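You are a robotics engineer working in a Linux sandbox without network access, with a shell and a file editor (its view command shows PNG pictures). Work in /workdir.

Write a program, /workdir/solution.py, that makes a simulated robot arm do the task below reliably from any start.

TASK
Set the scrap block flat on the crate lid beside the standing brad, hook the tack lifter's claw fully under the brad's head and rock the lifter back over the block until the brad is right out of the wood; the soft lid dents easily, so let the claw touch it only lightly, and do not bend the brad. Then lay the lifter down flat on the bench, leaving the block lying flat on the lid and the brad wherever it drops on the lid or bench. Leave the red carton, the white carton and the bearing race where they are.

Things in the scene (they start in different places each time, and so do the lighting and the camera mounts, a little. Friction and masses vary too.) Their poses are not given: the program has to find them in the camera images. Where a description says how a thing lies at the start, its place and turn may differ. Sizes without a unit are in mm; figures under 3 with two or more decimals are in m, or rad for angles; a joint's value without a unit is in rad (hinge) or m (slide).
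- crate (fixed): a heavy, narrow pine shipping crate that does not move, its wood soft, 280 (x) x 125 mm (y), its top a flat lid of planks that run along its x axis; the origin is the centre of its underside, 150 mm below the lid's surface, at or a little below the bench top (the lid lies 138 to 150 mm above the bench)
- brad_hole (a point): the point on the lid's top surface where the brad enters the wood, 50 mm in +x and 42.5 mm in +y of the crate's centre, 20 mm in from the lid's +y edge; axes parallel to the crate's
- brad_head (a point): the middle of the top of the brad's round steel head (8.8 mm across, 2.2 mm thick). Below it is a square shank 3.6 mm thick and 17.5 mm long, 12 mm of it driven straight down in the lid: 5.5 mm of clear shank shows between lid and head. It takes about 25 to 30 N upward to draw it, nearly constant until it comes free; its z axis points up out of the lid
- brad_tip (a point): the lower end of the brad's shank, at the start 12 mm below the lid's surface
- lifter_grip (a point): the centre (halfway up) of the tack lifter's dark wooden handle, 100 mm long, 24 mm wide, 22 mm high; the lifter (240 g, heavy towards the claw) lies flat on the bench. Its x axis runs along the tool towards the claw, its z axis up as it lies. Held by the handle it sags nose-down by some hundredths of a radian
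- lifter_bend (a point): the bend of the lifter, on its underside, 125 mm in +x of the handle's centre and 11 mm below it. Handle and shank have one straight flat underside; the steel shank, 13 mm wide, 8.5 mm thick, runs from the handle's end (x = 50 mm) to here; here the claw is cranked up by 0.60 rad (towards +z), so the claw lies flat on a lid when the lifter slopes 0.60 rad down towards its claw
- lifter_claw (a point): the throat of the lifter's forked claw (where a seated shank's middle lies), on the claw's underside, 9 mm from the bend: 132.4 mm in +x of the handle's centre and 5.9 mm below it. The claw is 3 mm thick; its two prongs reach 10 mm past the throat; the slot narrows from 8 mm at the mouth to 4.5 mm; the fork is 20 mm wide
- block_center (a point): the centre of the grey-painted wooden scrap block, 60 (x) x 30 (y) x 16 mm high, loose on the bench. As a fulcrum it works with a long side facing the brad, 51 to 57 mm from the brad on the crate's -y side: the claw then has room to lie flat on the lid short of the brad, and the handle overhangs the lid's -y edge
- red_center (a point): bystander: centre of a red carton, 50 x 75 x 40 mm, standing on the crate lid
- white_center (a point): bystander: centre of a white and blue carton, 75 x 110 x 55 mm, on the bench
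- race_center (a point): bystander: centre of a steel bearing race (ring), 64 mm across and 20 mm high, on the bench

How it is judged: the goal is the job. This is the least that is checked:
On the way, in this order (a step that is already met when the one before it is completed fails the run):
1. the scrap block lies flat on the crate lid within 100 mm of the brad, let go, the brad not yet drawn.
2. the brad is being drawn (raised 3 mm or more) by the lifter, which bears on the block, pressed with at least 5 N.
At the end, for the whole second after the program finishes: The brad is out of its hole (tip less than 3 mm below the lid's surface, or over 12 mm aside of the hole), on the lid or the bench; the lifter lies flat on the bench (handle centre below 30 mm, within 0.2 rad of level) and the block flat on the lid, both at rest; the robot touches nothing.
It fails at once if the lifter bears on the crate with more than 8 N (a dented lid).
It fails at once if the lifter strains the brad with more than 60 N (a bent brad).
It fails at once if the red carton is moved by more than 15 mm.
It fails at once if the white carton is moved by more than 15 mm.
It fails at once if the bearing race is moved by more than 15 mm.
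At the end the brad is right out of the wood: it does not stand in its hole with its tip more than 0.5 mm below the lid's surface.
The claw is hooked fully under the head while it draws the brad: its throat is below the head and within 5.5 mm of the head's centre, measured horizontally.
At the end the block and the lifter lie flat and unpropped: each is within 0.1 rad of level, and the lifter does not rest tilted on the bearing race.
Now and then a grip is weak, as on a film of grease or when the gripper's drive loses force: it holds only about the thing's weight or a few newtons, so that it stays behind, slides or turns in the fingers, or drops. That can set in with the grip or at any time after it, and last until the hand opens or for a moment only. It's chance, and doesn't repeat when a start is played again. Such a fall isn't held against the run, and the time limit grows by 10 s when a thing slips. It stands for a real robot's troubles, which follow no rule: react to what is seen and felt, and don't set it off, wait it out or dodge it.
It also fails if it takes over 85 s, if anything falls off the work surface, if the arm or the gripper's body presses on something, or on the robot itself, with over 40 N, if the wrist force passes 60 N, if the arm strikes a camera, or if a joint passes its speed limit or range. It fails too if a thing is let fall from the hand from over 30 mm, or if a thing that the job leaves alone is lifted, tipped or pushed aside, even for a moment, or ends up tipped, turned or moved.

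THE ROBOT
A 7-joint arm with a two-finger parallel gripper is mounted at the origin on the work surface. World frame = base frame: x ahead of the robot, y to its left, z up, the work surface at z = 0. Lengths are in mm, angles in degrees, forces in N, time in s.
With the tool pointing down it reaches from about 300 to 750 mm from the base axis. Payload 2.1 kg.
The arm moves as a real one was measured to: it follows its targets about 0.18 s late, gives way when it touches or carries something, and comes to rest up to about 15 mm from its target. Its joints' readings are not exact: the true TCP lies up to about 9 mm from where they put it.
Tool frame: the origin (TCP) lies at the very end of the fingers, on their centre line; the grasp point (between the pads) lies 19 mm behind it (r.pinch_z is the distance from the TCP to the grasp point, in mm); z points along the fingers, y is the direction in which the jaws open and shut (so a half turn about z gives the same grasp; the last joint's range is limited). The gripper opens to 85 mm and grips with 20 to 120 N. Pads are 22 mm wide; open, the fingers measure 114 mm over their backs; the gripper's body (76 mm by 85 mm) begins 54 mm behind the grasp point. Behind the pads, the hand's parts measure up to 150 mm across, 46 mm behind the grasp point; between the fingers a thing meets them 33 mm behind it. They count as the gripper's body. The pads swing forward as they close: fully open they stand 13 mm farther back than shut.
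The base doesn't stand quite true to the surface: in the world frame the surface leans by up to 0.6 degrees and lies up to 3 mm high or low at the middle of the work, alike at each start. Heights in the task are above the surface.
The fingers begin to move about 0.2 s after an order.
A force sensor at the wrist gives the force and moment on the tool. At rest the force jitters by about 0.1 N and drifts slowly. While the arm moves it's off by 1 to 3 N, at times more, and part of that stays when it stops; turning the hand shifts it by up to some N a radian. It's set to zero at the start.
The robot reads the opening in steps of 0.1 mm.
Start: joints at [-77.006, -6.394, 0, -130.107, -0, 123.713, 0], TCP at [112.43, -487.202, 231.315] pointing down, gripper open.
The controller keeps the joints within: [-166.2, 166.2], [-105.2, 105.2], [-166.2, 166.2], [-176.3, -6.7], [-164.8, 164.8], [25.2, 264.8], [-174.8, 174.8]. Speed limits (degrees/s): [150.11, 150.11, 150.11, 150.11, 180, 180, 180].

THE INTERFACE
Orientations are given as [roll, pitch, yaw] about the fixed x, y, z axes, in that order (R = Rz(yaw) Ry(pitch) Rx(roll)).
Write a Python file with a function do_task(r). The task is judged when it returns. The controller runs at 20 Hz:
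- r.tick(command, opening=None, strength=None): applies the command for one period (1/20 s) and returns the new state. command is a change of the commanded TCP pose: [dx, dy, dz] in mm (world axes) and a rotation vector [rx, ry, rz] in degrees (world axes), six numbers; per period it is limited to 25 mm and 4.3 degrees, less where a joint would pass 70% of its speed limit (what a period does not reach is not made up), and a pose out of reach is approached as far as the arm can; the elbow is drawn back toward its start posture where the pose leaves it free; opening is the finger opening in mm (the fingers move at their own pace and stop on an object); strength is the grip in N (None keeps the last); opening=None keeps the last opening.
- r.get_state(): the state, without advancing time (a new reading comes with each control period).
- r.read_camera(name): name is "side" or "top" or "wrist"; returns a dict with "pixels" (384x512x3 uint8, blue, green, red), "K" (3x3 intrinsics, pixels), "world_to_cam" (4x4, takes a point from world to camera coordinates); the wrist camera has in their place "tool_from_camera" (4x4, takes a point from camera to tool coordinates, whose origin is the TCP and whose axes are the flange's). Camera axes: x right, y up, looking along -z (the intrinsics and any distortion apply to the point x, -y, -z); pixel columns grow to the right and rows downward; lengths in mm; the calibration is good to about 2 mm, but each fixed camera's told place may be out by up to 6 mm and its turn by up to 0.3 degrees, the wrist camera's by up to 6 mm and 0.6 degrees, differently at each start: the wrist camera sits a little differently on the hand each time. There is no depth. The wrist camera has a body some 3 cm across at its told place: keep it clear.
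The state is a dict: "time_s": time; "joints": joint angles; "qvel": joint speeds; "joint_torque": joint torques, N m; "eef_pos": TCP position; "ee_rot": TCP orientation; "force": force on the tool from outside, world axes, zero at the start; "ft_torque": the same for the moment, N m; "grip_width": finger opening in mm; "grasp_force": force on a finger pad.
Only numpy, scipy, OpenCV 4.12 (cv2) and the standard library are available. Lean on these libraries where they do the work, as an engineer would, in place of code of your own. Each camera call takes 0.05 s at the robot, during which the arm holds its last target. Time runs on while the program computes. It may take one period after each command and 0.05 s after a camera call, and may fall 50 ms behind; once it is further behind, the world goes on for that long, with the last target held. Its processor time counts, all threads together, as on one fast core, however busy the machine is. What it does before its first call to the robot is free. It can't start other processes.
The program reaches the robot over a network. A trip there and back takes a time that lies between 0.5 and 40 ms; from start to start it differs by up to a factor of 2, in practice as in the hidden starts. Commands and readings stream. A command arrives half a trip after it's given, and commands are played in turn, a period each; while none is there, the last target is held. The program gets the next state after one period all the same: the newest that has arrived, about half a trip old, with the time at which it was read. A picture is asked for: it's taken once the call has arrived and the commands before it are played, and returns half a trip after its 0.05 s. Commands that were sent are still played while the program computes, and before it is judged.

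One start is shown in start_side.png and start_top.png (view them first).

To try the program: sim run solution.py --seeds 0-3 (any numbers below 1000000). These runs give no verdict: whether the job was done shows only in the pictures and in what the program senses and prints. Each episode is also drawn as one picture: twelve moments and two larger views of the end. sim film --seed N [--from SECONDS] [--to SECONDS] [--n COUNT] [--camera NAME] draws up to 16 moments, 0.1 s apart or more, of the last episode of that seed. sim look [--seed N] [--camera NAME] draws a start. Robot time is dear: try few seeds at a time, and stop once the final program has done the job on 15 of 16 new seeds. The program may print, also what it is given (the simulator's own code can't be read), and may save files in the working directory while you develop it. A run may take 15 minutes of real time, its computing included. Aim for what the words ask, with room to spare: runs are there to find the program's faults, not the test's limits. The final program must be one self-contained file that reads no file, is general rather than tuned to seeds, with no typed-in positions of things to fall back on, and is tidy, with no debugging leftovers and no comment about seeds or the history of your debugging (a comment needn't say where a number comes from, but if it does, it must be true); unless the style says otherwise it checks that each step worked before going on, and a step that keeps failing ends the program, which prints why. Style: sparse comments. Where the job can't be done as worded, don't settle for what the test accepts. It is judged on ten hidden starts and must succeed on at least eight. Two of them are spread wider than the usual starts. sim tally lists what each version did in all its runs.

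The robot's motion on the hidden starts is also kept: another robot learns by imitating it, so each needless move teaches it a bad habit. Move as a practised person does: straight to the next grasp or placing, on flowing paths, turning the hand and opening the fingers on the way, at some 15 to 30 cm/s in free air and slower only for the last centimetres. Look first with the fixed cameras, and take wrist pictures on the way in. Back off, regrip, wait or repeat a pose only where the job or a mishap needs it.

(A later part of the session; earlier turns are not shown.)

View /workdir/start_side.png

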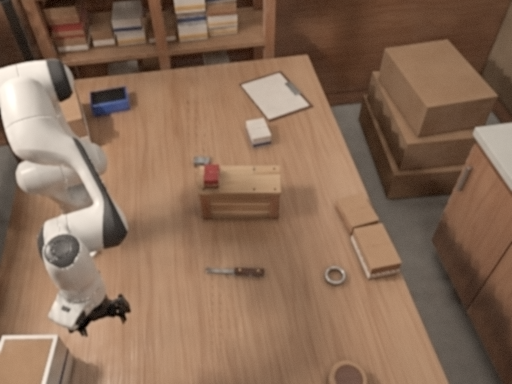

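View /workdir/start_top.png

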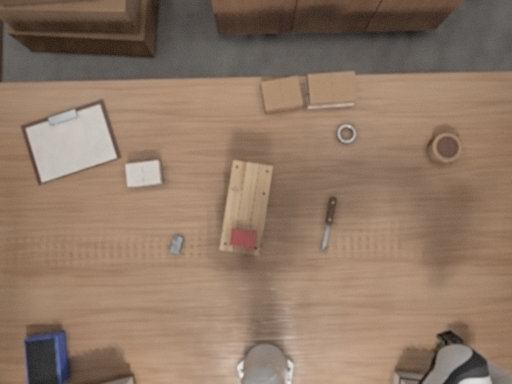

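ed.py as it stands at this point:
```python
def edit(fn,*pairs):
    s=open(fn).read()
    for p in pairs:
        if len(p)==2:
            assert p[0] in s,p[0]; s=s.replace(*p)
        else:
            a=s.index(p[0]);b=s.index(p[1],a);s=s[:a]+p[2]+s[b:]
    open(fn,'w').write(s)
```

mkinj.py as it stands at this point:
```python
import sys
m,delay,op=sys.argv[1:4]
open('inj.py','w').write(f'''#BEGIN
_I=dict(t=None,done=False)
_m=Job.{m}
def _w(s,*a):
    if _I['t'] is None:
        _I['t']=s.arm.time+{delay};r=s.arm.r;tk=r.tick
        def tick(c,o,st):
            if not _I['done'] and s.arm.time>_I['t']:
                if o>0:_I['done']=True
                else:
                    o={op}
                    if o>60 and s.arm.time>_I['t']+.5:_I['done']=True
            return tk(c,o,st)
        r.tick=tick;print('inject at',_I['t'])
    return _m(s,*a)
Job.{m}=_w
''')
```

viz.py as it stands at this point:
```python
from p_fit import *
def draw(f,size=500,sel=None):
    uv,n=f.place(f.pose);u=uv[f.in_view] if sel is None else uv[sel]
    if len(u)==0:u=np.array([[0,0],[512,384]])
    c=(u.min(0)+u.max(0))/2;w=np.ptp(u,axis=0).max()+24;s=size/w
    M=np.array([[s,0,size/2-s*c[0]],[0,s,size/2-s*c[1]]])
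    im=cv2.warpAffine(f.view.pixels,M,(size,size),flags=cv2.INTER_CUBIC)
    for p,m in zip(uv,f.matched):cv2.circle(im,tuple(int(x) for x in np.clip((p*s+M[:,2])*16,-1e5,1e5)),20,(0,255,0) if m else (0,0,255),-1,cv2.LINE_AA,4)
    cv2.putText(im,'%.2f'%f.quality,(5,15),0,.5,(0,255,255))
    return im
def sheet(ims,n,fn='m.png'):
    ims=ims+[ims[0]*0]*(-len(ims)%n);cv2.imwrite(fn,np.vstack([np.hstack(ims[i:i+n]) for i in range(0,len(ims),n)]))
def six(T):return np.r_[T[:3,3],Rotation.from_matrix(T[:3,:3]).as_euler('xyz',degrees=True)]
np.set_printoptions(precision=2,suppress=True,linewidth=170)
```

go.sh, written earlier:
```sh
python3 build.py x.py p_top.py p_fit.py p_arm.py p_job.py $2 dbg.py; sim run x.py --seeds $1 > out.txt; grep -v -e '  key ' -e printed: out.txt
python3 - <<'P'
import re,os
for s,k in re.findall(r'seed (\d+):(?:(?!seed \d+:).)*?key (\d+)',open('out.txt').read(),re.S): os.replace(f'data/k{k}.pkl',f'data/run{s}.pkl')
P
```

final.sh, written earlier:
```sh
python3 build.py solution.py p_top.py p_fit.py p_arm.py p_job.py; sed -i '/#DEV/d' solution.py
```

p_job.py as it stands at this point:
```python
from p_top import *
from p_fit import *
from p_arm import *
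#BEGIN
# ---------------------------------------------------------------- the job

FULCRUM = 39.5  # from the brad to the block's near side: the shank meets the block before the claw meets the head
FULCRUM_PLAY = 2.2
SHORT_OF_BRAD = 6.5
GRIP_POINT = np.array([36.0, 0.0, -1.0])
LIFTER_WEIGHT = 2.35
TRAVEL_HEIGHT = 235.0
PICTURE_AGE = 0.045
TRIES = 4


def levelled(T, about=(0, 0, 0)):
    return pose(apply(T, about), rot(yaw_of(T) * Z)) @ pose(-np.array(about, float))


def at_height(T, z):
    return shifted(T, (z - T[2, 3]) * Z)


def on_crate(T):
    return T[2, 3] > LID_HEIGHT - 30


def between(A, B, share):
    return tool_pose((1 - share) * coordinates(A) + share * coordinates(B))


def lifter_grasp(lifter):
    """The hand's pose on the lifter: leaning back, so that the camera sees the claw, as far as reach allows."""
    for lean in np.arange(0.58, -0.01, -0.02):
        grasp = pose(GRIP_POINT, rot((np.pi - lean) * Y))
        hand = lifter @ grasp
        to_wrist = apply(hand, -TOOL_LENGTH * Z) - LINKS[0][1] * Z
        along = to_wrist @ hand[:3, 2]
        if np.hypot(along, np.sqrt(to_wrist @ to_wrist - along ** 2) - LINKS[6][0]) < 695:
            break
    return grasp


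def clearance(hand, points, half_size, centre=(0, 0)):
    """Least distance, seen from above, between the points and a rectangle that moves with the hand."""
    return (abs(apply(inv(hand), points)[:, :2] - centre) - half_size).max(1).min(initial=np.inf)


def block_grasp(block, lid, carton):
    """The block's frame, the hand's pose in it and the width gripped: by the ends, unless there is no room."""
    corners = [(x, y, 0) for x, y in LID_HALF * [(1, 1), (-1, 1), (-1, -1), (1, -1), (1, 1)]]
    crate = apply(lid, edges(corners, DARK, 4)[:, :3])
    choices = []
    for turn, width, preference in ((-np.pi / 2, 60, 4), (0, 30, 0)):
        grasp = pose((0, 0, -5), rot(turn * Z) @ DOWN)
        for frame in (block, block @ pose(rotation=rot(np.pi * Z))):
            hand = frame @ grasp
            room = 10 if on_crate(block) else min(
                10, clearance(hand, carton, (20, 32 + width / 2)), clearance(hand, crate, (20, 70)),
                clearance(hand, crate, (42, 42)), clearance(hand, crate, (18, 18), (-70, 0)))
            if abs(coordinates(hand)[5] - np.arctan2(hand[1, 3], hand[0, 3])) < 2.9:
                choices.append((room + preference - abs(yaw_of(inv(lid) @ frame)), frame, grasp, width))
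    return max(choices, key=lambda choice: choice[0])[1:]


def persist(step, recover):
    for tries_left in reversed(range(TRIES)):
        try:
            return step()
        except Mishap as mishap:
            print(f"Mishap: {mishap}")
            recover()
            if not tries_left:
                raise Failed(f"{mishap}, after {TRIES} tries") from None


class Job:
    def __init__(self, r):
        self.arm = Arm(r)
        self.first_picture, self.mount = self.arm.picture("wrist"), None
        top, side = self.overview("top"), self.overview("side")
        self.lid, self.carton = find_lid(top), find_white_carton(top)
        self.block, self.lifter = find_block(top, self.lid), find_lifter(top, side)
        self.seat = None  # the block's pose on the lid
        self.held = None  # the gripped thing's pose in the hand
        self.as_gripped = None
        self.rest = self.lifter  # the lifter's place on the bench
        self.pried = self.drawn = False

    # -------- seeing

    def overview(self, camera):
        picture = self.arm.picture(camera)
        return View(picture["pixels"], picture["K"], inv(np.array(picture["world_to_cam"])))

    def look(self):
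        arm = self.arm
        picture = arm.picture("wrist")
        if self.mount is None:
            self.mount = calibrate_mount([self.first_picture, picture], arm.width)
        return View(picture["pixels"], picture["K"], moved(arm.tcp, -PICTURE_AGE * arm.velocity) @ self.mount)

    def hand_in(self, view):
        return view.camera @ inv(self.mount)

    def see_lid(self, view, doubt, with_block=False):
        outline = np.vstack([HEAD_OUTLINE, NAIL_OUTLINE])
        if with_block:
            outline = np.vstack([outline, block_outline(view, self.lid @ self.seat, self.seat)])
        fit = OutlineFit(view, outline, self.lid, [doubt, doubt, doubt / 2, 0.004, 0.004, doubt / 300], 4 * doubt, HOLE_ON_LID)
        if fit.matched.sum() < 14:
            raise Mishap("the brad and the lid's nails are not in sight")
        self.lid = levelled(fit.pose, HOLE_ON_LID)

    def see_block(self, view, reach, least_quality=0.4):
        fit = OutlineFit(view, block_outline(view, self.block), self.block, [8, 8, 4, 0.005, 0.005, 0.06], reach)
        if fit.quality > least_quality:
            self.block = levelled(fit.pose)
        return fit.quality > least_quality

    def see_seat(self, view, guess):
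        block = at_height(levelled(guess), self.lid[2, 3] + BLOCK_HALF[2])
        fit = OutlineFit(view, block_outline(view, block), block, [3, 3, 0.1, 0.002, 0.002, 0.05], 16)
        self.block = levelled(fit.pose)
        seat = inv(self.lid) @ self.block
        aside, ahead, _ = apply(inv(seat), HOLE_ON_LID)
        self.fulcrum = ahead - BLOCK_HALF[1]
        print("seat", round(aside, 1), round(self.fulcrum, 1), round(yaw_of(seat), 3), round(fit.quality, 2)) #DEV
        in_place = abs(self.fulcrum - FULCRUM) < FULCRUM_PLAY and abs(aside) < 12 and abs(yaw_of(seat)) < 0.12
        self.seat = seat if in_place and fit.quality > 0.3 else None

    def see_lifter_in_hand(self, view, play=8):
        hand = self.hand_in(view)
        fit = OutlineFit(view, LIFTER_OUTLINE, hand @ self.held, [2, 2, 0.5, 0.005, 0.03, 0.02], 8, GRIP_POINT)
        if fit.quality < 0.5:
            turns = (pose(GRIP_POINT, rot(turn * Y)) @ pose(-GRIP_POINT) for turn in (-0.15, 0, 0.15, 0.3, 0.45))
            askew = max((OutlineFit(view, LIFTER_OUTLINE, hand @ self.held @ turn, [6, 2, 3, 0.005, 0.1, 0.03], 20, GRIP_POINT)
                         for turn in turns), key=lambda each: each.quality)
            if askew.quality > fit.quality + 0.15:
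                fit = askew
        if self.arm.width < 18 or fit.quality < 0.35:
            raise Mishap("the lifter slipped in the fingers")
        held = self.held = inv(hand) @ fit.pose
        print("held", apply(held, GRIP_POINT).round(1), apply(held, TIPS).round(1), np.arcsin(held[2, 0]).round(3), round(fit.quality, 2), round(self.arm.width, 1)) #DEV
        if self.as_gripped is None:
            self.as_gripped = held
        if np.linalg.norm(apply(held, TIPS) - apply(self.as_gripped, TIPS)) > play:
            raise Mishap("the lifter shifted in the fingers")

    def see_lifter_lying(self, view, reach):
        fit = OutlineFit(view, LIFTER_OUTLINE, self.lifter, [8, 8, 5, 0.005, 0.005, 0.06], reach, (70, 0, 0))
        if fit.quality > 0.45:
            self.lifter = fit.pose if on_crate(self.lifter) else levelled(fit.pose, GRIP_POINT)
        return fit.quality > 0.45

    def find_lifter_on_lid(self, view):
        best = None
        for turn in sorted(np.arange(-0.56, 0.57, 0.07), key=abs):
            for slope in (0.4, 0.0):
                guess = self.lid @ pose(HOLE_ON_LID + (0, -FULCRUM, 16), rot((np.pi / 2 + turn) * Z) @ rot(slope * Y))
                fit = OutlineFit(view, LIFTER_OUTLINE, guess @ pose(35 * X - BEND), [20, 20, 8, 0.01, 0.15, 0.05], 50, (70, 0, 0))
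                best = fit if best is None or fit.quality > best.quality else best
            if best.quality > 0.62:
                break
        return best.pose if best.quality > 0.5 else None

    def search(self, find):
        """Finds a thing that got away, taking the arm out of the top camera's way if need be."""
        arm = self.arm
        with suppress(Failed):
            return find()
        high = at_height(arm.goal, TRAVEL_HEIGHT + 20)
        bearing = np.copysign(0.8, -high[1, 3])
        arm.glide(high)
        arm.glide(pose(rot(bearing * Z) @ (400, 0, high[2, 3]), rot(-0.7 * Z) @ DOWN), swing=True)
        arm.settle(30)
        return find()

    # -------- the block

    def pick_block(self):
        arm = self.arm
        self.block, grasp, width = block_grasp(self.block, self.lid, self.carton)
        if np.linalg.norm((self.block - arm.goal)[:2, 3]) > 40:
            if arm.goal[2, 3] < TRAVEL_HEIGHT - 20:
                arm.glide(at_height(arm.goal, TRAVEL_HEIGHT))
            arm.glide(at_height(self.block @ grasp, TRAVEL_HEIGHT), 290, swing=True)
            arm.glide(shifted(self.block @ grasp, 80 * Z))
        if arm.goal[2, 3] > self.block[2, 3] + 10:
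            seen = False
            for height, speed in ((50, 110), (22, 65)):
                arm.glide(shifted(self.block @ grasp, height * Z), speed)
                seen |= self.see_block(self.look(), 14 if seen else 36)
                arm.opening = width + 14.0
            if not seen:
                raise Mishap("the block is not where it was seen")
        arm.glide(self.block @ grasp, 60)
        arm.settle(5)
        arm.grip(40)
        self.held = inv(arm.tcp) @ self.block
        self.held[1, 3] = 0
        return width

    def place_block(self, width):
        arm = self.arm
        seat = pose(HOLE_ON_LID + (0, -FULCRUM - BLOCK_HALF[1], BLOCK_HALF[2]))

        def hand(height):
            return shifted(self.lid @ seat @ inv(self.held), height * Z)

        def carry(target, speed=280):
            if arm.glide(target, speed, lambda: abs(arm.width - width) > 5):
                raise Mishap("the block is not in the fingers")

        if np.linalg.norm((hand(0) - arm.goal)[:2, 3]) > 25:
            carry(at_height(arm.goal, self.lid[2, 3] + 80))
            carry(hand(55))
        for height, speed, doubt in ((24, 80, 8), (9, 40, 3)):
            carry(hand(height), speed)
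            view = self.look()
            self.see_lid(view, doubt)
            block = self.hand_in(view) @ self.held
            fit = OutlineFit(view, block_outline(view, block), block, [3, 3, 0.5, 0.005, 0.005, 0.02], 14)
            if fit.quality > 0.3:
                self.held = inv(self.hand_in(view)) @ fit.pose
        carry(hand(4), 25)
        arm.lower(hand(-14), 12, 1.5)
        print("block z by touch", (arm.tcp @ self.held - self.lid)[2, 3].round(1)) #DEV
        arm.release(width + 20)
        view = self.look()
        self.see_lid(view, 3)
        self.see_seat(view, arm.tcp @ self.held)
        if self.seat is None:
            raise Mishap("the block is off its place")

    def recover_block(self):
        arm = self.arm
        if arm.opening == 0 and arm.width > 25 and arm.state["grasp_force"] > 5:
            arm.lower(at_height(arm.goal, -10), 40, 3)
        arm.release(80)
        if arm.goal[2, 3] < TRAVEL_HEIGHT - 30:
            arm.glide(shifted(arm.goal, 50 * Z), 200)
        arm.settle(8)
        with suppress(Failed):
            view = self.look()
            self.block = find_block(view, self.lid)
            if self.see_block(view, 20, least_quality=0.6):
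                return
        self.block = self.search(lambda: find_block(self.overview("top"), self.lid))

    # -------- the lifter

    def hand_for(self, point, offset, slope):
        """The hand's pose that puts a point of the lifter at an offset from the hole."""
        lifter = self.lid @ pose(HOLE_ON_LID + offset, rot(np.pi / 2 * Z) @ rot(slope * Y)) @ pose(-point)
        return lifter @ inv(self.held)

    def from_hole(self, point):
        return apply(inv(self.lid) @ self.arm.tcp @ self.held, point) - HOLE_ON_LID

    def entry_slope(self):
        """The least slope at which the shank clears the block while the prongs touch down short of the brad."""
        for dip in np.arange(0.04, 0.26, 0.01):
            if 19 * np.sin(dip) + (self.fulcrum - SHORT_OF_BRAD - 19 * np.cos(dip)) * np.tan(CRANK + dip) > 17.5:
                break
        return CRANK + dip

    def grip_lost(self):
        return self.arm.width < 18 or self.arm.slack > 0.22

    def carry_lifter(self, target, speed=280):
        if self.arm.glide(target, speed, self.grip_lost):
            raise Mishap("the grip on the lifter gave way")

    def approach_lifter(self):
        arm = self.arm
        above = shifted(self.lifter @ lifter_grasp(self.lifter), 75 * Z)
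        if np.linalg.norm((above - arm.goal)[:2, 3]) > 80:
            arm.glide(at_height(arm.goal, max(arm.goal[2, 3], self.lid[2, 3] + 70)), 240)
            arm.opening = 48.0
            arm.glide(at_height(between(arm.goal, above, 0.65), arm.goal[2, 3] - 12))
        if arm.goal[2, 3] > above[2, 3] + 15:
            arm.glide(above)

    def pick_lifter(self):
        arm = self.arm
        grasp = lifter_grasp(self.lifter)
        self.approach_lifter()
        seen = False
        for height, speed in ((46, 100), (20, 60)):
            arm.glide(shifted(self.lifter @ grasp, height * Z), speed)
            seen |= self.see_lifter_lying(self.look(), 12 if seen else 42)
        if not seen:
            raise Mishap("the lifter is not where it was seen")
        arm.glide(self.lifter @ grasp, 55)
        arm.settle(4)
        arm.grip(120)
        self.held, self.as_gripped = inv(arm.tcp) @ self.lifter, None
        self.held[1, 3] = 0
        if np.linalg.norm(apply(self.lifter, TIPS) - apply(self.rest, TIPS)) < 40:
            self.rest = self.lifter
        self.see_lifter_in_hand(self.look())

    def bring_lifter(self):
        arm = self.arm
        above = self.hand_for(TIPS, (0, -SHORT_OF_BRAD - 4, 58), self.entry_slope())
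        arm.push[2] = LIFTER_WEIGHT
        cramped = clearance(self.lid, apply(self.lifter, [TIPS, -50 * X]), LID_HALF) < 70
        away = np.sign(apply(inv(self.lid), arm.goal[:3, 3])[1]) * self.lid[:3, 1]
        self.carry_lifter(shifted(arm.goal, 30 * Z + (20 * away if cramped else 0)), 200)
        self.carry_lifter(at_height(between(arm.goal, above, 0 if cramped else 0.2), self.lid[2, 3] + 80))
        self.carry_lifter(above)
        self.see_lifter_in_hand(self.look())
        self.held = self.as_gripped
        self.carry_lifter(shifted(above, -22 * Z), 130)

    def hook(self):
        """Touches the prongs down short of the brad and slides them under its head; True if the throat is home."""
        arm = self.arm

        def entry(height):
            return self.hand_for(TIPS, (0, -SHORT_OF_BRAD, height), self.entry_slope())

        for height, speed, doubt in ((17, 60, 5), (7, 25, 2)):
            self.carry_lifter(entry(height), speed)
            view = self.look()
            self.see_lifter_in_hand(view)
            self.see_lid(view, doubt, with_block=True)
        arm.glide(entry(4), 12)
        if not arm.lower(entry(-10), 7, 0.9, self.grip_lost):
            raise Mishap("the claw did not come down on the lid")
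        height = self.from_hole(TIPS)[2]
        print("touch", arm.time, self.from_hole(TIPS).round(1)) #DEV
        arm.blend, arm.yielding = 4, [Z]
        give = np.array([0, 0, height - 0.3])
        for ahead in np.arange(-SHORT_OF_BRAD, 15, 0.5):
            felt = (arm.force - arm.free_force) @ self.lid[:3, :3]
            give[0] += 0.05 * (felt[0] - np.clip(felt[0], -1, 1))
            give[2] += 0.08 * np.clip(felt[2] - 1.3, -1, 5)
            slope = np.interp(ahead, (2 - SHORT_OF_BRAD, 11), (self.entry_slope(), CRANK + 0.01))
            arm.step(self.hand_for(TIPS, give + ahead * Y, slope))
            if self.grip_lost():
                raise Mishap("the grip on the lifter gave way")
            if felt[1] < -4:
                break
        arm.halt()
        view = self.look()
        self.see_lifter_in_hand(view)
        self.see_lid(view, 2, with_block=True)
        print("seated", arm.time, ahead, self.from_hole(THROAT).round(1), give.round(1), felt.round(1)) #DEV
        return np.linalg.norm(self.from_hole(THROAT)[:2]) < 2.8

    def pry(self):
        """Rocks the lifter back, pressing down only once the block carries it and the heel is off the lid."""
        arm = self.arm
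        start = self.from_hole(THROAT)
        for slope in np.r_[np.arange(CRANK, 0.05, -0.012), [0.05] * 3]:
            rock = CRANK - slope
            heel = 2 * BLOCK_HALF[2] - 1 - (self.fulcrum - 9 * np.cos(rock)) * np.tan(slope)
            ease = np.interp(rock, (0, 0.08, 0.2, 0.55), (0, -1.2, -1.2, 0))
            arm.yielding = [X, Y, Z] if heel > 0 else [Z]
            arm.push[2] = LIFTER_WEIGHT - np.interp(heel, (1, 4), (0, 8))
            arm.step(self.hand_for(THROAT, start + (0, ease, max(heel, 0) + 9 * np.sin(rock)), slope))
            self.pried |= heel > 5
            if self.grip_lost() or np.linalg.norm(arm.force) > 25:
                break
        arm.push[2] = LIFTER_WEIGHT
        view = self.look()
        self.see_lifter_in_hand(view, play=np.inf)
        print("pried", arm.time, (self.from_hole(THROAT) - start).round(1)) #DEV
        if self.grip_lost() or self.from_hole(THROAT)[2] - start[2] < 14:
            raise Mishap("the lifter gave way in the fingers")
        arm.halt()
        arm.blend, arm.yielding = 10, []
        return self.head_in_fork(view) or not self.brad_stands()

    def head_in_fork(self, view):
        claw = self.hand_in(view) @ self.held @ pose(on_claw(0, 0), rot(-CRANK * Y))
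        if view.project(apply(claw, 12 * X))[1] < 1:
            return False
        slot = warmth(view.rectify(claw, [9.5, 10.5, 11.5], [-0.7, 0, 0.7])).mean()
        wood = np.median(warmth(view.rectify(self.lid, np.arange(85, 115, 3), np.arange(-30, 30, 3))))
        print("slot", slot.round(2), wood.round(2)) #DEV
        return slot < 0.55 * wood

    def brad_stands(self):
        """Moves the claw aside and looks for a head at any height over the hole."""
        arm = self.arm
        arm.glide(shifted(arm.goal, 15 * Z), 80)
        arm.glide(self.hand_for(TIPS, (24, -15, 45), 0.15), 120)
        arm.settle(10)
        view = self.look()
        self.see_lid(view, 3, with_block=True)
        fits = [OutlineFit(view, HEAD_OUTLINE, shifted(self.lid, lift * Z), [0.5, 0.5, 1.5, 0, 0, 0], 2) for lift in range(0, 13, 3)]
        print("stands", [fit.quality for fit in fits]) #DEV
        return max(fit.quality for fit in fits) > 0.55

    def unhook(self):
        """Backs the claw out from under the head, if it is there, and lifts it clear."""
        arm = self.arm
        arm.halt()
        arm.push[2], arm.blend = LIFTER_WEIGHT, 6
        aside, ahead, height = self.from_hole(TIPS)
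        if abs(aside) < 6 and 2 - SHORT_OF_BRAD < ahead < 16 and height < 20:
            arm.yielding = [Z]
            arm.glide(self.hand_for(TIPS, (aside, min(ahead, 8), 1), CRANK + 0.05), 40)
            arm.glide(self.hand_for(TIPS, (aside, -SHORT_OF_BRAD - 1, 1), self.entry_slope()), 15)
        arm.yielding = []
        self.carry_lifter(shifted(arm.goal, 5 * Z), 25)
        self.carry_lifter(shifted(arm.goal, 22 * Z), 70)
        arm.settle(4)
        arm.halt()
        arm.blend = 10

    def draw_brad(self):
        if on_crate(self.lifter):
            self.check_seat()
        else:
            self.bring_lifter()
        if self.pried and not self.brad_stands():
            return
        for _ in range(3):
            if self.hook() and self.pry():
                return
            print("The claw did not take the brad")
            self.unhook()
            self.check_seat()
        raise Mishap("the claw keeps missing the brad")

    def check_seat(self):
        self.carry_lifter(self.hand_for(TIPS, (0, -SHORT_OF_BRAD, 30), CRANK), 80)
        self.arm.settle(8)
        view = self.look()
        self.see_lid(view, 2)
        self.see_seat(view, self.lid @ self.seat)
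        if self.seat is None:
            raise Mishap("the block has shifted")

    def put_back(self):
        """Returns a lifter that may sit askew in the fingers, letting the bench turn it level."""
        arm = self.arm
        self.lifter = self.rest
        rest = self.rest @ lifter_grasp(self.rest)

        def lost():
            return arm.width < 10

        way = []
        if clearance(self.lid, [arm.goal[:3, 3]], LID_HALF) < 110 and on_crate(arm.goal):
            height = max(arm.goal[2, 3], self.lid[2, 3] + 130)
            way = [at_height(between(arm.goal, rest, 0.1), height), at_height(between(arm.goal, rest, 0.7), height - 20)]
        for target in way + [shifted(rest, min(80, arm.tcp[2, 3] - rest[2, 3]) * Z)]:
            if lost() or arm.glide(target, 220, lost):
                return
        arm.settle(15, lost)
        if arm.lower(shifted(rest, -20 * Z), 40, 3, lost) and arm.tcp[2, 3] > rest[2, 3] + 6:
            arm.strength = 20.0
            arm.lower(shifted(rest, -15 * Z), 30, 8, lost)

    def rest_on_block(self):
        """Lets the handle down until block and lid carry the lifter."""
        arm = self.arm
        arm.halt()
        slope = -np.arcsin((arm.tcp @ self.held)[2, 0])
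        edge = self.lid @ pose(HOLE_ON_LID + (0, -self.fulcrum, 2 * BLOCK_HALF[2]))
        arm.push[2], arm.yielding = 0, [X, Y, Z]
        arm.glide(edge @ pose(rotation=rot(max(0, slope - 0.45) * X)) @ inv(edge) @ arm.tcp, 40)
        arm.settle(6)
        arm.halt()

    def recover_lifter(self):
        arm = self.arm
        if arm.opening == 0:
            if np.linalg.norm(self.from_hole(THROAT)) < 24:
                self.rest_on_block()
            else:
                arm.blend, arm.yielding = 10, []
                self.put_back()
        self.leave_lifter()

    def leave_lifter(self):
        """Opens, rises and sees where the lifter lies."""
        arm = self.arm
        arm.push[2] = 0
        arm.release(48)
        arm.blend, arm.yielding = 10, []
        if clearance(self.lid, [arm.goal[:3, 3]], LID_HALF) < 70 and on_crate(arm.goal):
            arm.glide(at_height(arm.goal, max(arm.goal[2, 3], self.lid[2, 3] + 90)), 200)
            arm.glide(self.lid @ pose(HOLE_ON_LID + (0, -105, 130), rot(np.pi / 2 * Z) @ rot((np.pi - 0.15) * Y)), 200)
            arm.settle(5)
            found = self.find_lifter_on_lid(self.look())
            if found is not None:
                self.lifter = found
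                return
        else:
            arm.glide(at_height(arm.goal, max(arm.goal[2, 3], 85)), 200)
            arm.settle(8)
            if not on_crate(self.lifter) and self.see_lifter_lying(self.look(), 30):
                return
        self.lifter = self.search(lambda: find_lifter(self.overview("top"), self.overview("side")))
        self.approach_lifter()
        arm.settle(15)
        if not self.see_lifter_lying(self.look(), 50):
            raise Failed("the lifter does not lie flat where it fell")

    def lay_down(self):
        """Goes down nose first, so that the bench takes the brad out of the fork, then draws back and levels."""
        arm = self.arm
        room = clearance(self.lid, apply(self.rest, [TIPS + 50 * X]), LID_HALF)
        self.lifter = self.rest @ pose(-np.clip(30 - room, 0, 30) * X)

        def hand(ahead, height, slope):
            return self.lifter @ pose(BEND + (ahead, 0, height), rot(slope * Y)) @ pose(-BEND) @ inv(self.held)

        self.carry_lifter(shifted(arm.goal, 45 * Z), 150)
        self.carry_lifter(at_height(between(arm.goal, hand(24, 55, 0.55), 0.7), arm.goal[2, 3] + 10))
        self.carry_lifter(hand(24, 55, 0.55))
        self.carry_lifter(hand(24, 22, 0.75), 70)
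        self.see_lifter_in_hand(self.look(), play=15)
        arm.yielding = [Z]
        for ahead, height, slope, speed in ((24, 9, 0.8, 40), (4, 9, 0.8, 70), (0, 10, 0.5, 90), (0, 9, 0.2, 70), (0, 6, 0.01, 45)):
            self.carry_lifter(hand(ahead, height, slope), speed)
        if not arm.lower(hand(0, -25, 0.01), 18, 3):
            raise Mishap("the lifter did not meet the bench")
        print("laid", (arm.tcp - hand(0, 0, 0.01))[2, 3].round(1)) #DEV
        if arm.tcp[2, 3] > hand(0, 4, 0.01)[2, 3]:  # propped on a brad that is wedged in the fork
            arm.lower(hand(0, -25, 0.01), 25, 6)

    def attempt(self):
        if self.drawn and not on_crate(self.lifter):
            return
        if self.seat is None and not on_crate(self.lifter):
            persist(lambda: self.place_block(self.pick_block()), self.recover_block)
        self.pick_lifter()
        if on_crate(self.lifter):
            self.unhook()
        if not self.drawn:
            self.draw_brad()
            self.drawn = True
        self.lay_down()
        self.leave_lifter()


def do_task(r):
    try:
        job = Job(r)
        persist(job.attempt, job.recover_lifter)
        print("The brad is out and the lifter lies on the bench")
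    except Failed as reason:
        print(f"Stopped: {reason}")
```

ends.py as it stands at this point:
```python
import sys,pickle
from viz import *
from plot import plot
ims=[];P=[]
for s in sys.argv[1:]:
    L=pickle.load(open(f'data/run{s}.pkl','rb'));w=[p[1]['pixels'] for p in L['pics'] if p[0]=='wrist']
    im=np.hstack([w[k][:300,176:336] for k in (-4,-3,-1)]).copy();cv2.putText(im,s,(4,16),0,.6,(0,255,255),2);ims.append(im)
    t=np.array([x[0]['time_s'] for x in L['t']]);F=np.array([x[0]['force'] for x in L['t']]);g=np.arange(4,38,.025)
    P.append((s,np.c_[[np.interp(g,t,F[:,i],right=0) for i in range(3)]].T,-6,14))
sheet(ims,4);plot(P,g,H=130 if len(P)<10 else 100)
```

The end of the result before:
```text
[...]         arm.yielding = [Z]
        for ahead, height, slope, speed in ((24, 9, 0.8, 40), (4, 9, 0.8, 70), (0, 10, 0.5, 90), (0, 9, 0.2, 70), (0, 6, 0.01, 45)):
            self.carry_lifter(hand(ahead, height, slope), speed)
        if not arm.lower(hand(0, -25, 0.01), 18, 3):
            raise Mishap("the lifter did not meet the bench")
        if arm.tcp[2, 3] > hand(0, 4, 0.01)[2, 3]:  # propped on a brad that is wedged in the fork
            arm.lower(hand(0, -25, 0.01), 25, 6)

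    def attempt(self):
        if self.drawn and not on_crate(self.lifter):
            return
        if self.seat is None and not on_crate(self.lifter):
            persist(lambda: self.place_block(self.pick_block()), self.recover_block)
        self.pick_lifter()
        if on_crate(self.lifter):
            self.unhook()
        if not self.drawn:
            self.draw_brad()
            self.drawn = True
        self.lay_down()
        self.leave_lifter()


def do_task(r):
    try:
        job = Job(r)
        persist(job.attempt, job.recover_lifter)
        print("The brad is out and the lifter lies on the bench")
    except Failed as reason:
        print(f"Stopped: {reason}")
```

```bash
cd /workdir; python3 - <<'E'
from ed import edit
edit('p_job.py',("        self.held = None ","        self.fulcrum = FULCRUM\n        self.held = None "),("def clearance(hand, points","def clearance(frame, points"),("a rectangle that moves with the hand","a rectangle in the given frame"),("apply(inv(hand), points)","apply(inv(frame), points)"))
E
python3 mkinj.py hook 0.5 25; bash go.sh 10 inj.py
cat > inj.py <<'E'
#BEGIN
def lifter_grasp(l): return pose(GRIP_POINT, rot((np.pi - .14) * Y))
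E
bash go.sh 13 inj.py; python3 ends.py 9 10 11 13
```

View /workdir/m.png

View /workdir/m2.png

```text
seed 10: ran (26.71 s, 2.94 s of it while the program computed)
  peaks (forces smoothed over 0.04 s; joint_speed as a share of its limit): {'wrist_N': 8.04, 'joint_speed': 0.43}
    block z by touch 0.9
    seat -1.7 38.9 -0.002 0.94
    held [ 0.9 -0.2  0.1] [-87.5  -0.7  56.2] 0.572 0.98 21.2
    held [1.1 0.1 0.1] [-87.   -0.4  56.7] 0.579 0.92 21.2
    inject at 18.275
    held [ 0.9 -0.1 -0. ] [-87.4  -0.4  56.2] 0.574 0.58 21.2
    held [ 0.9  0.2 -0.1] [-87.1  -0.5  56.6] 0.579 0.64 24.8
    Mishap: the claw did not come down on the lid
    Stopped: the lifter is not in sight
seed 10 drawn, picture: /workdir/pics/film_33_10.png
1 run
seed 13: ran (68.62 s, 0.96 s of it while the program computed)
  peaks (forces smoothed over 0.04 s; joint_speed as a share of its limit): {'wrist_N': 11.73, 'joint_speed': 0.47}
    block z by touch 7.8
    seat -1.0 39.6 -0.002 0.92
    held [ 0.6 -0.1 -0. ] [-1.033e+02 -1.000e-01  1.300e+01] 0.132 0.77 20.7
    held [ 0.8  0.  -0.1] [-102.9    0.2   14.4] 0.146 0.64 20.7
    held [ 0.8  0.  -0.1] [-1.03e+02  1.00e-01  1.41e+01] 0.144 0.69 20.7
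    held [ 0.7 -0.  -0.2] [-103.    0.   14.] 0.143 0.65 20.7
    touch 19.7083 [ 0.5 -6.9 -0.6]
    held [ 1.2  0.  -0.3] [-1.017e+02  1.000e-01  1.890e+01] 0.192 0.55 20.7
    seated 21.925 14.5 [ 0.2 -3.1 -3.1] [ 0.   0.  -2.1] [-0.4 -1.8  1.4]
    The claw did not take the brad
    seat -0.8 39.5 -0.0 0.79
    held [ 1.2  0.1 -0.4] [-101.6    0.2   19.6] 0.199 0.66 20.7
    held [ 1.   0.1 -0.5] [-1.02e+02  1.00e-01  1.85e+01] 0.189 0.7 20.7
    touch 26.6667 [ 0.  -6.7 -4. ]
    held [ 1.6  0.1 -0.5] [-100.4    0.    23.4] 0.237 0.65 20.7
    Mishap: the lifter shifted in the fingers
    held [ 2.1  0.3 -0.1] [-101.     0.3   18.2] 0.182 0.65 20.9
    seat -1.1 40.4 -0.003 0.75
    held [ 1.6  0.3 -0.4] [-101.9    0.2   15.6] 0.16 0.66 20.9
    held [ 1.2  0.3 -0.7] [-102.7    0.2   12.6] 0.134 0.77 20.9
    touch 37.725 [ 0.2 -7.1 -0.9]
    held [ 1.4  0.4 -0.8] [-102.     0.2   15.3] 0.162 0.6 20.9
    seated 39.9417 14.5 [-0.1 -2.4 -2.1] [ 0.   0.  -3.2] [-0.7 -2.1  1.6]
    held [ 2.   0.4 -0.8] [-1.004e+02  1.000e-01  2.110e+01] 0.217 0.63 20.9
    pried 42.4083 [-1.6  1.8 11. ]
    Mishap: the lifter gave way in the fingers
    held [-0.1  0.3  0.6] [-103.4    0.3   17.2] 0.166 0.64 20.7
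    Mishap: the brad and the lid's nails are not in sight
    held [ 1.7 -0.2 -0.1] [-101.8    0.2   16.1] 0.162 0.86 20.7
    held [ 2.5 -0.1 -0.1] [-99.9   0.3  21.8] 0.217 0.71 20.7
    stands [np.float64(0.0), np.float64(0.0), np.float64(0.0), np.float64(0.0), np.float64(0.0)]
    held [ 2.  -0.2 -0.3] [-1.008e+02  1.000e-01  1.920e+01] 0.194 0.7 20.7
    laid 1.4
    The brad is out and the lifter lies on the bench
seed 13 drawn, picture: /workdir/pics/film_34_13.png
1 run
```

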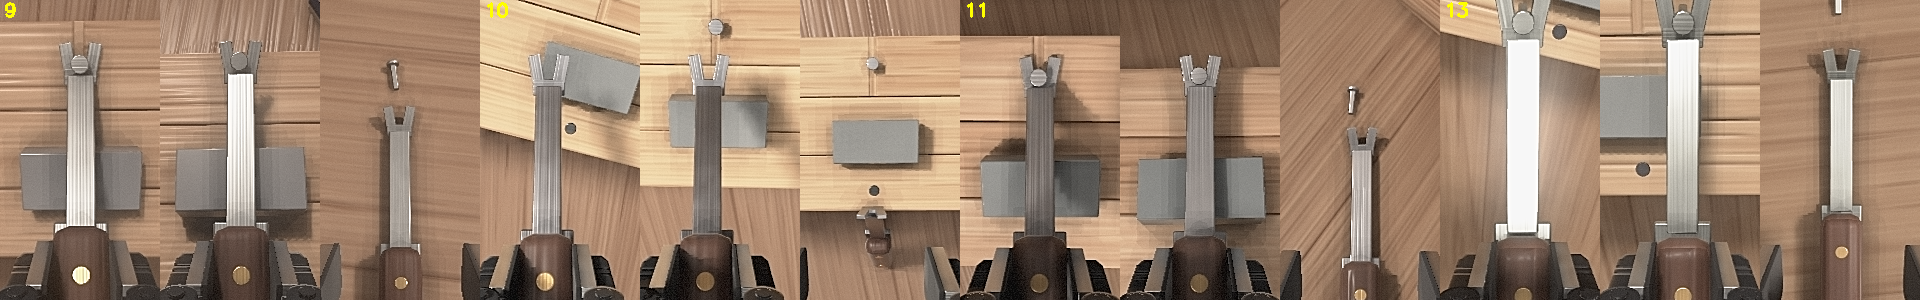

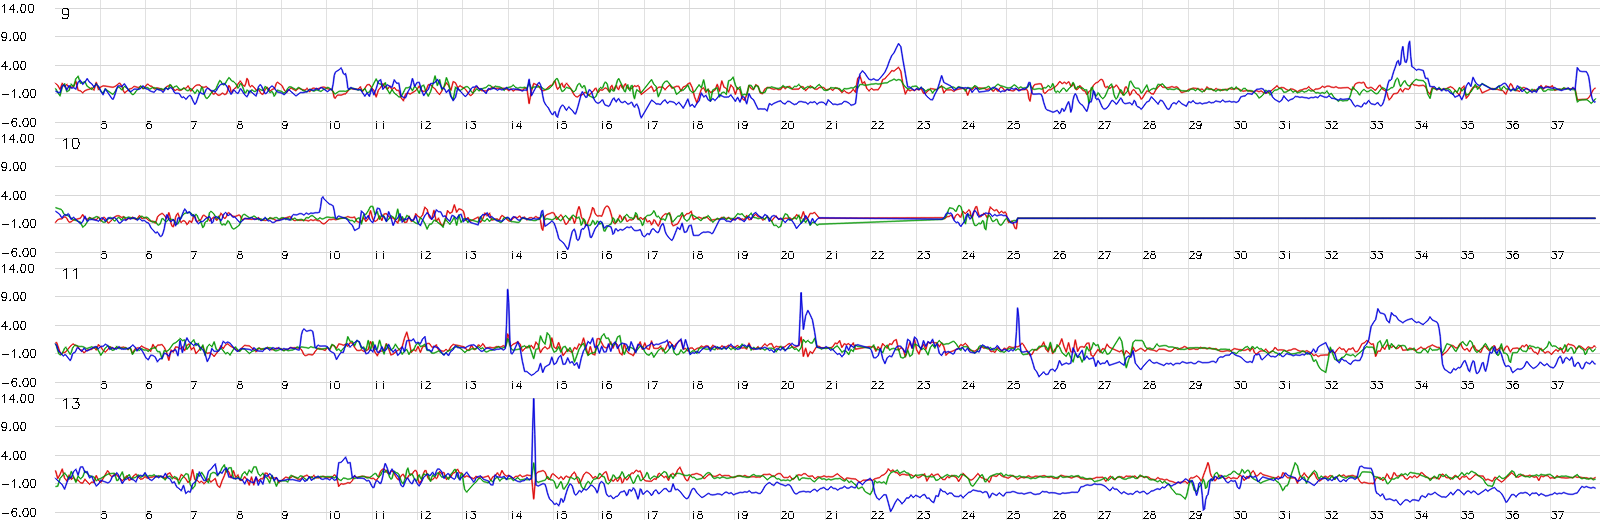

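```bash
cd /workdir; cat > t10.py <<'E'
import pickle
from viz import *
for s in (1,2,5,6,7,8,9,11,12):
  L=pickle.load(open(f'data/run{s}.pkl','rb'));o=[]
  for d in L['fits']:
    if 'in_hand' in d['who'] and d['quality']>.65:
        f=OutlineFit(View(d['px'],d['K'],d['cam']),edges([(125,-6.3,-2.5),(125,6.3,-2.5)],STEEL,.7),d['pose'],[3,0,0,0,0,0],0);o.append((inv(d['pose'])@f.pose)[0,3])
  print(s,np.array(o))
E
python3 t10.py
```

```text
1 [-1.05  0.    0.   -0.74 -0.69 -1.15]
2 [-1.27 -1.31 -1.36 -1.46 -0.68 -0.66]
5 [-1.04  0.09  0.04 -0.57 -0.57  1.75]
6 [-1.06 -1.17  0.    0.    0.   -1.12  0.    0.    1.24  1.27]
7 [-0.2   0.    0.    0.    1.33 -0.6   1.14]
8 [-1.03  0.    0.   -0.89 -1.12 -1.17]
9 [-1.44 -1.39 -1.4  -1.41  0.   -1.47 -1.58 -0.95 -0.85 -0.72 -1.19 -1.65 -0.99  1.5 ]
11 [-0.53 -1.17  3.06  0.    0.92 -0.62  1.61]
12 [-1.2  -0.87 -0.97 -0.53]
```

```bash
cd /workdir; python3 - <<'E'
from ed import edit
edit('p_job.py',("        fit = OutlineFit(view, LIFTER_OUTLINE, hand @ self.held, [2, 2, 0.5, 0.005, 0.03, 0.02]","        sag = 0.03 if view.shows(apply(hand @ self.held, on_claw(21, 0))) else 0.0\n        fit = OutlineFit(view, LIFTER_OUTLINE, hand @ self.held, [2, 2, 0.5, 0.005, sag, 0.02]"))
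E
bash go.sh 13 inj.py; bash final.sh; sim run solution.py --seeds 100-103
```

```text
seed 13: ran (44.62 s, 0.88 s of it while the program computed)
  peaks (forces smoothed over 0.04 s; joint_speed as a share of its limit): {'wrist_N': 6.88, 'joint_speed': 0.48}
    block z by touch 7.9
    seat -1.1 39.6 -0.003 0.94
    held [ 1.  -0.1 -0.3] [-102.8   -0.2   13.4] 0.138 0.8 20.7
    held [ 1.1  0.1 -0.4] [-1.027e+02  1.000e-01  1.340e+01] 0.138 0.63 20.7
    held [ 1.2  0.1 -0.3] [-1.026e+02  1.000e-01  1.340e+01] 0.138 0.7 20.7
    held [ 1.1  0.  -0.3] [-102.7   -0.    13.4] 0.138 0.65 20.7
    touch 19.5333 [ 0.6 -7.2 -0.5]
    held [ 2.   0.1 -1. ] [-99.3  -0.2  25.1] 0.259 0.69 20.7
    Mishap: the lifter shifted in the fingers
    held [0.4 0.3 0.5] [-103.4    0.6   14.5] 0.141 0.64 20.9
    seat -1.0 39.9 -0.002 0.82
    held [0.2 0.3 0.4] [-103.5    0.5   14.4] 0.141 0.69 20.9
    held [0.1 0.3 0.3] [-103.7    0.4   14.2] 0.141 0.71 20.9
    touch 31.1667 [-0.  -6.7 -1.8]
    held [0.1 0.3 0.3] [-103.6    0.6   14.2] 0.141 0.61 20.9
    seated 33.3833 14.5 [-0.3 -1.6 -1.1] [-0.   0.  -3.8] [-1.  -2.6  1.6]
    held [0.5 0.4 0.8] [-103.3    0.3   14.8] 0.141 0.67 20.9
    pried 35.85 [-1.5  2.1 15.1]
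    slot 0.07 0.4
    held [ 0.6 -0.   1. ] [-1.032e+02  1.000e-01  1.490e+01] 0.141 0.64 20.9
    laid -3.2
    The brad is out and the lifter lies on the bench
seed 13 drawn, picture: /workdir/pics/film_35_13.png
1 run
seed 100: ran (37.54 s, 0.68 s of it while the program computed)
  peaks (forces smoothed over 0.04 s; joint_speed as a share of its limit): {'wrist_N': 27.69, 'joint_speed': 0.43}
  printed:
    Mishap: the lifter is not where it was seen
    Mishap: the hand ran into something
    Stopped: the hand ran into something
seed 101: ran (32.45 s, 0.92 s of it while the program computed)
  peaks (forces smoothed over 0.04 s; joint_speed as a share of its limit): {'wrist_N': 6.96, 'joint_speed': 0.43}
  printed:
    The brad is out and the lifter lies on the bench
seed 102: ran (33.16 s, 0.63 s of it while the program computed)
  peaks (forces smoothed over 0.04 s; joint_speed as a share of its limit): {'wrist_N': 16.35, 'joint_speed': 0.58}
  printed:
    Mishap: the block is off its place
    Mishap: the block is not where it was seen
    Mishap: the block is not where it was seen
    Mishap: the block is not in the fingers
    Stopped: the block is not in the fingers, after 4 tries
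seed 103: ran (30.04 s, 0.51 s of it while the program computed)
  peaks (forces smoothed over 0.04 s; joint_speed as a share of its limit): {'wrist_N': 7.88, 'joint_speed': 0.43}
  printed:
    The brad is out and the lifter lies on the bench
seed 100 drawn, picture: /workdir/pics/film_39_100.png
seed 101 drawn, picture: /workdir/pics/film_39_101.png
seed 102 drawn, picture: /workdir/pics/film_39_102.png
seed 103 drawn, picture: /workdir/pics/film_39_103.png
4 run
```

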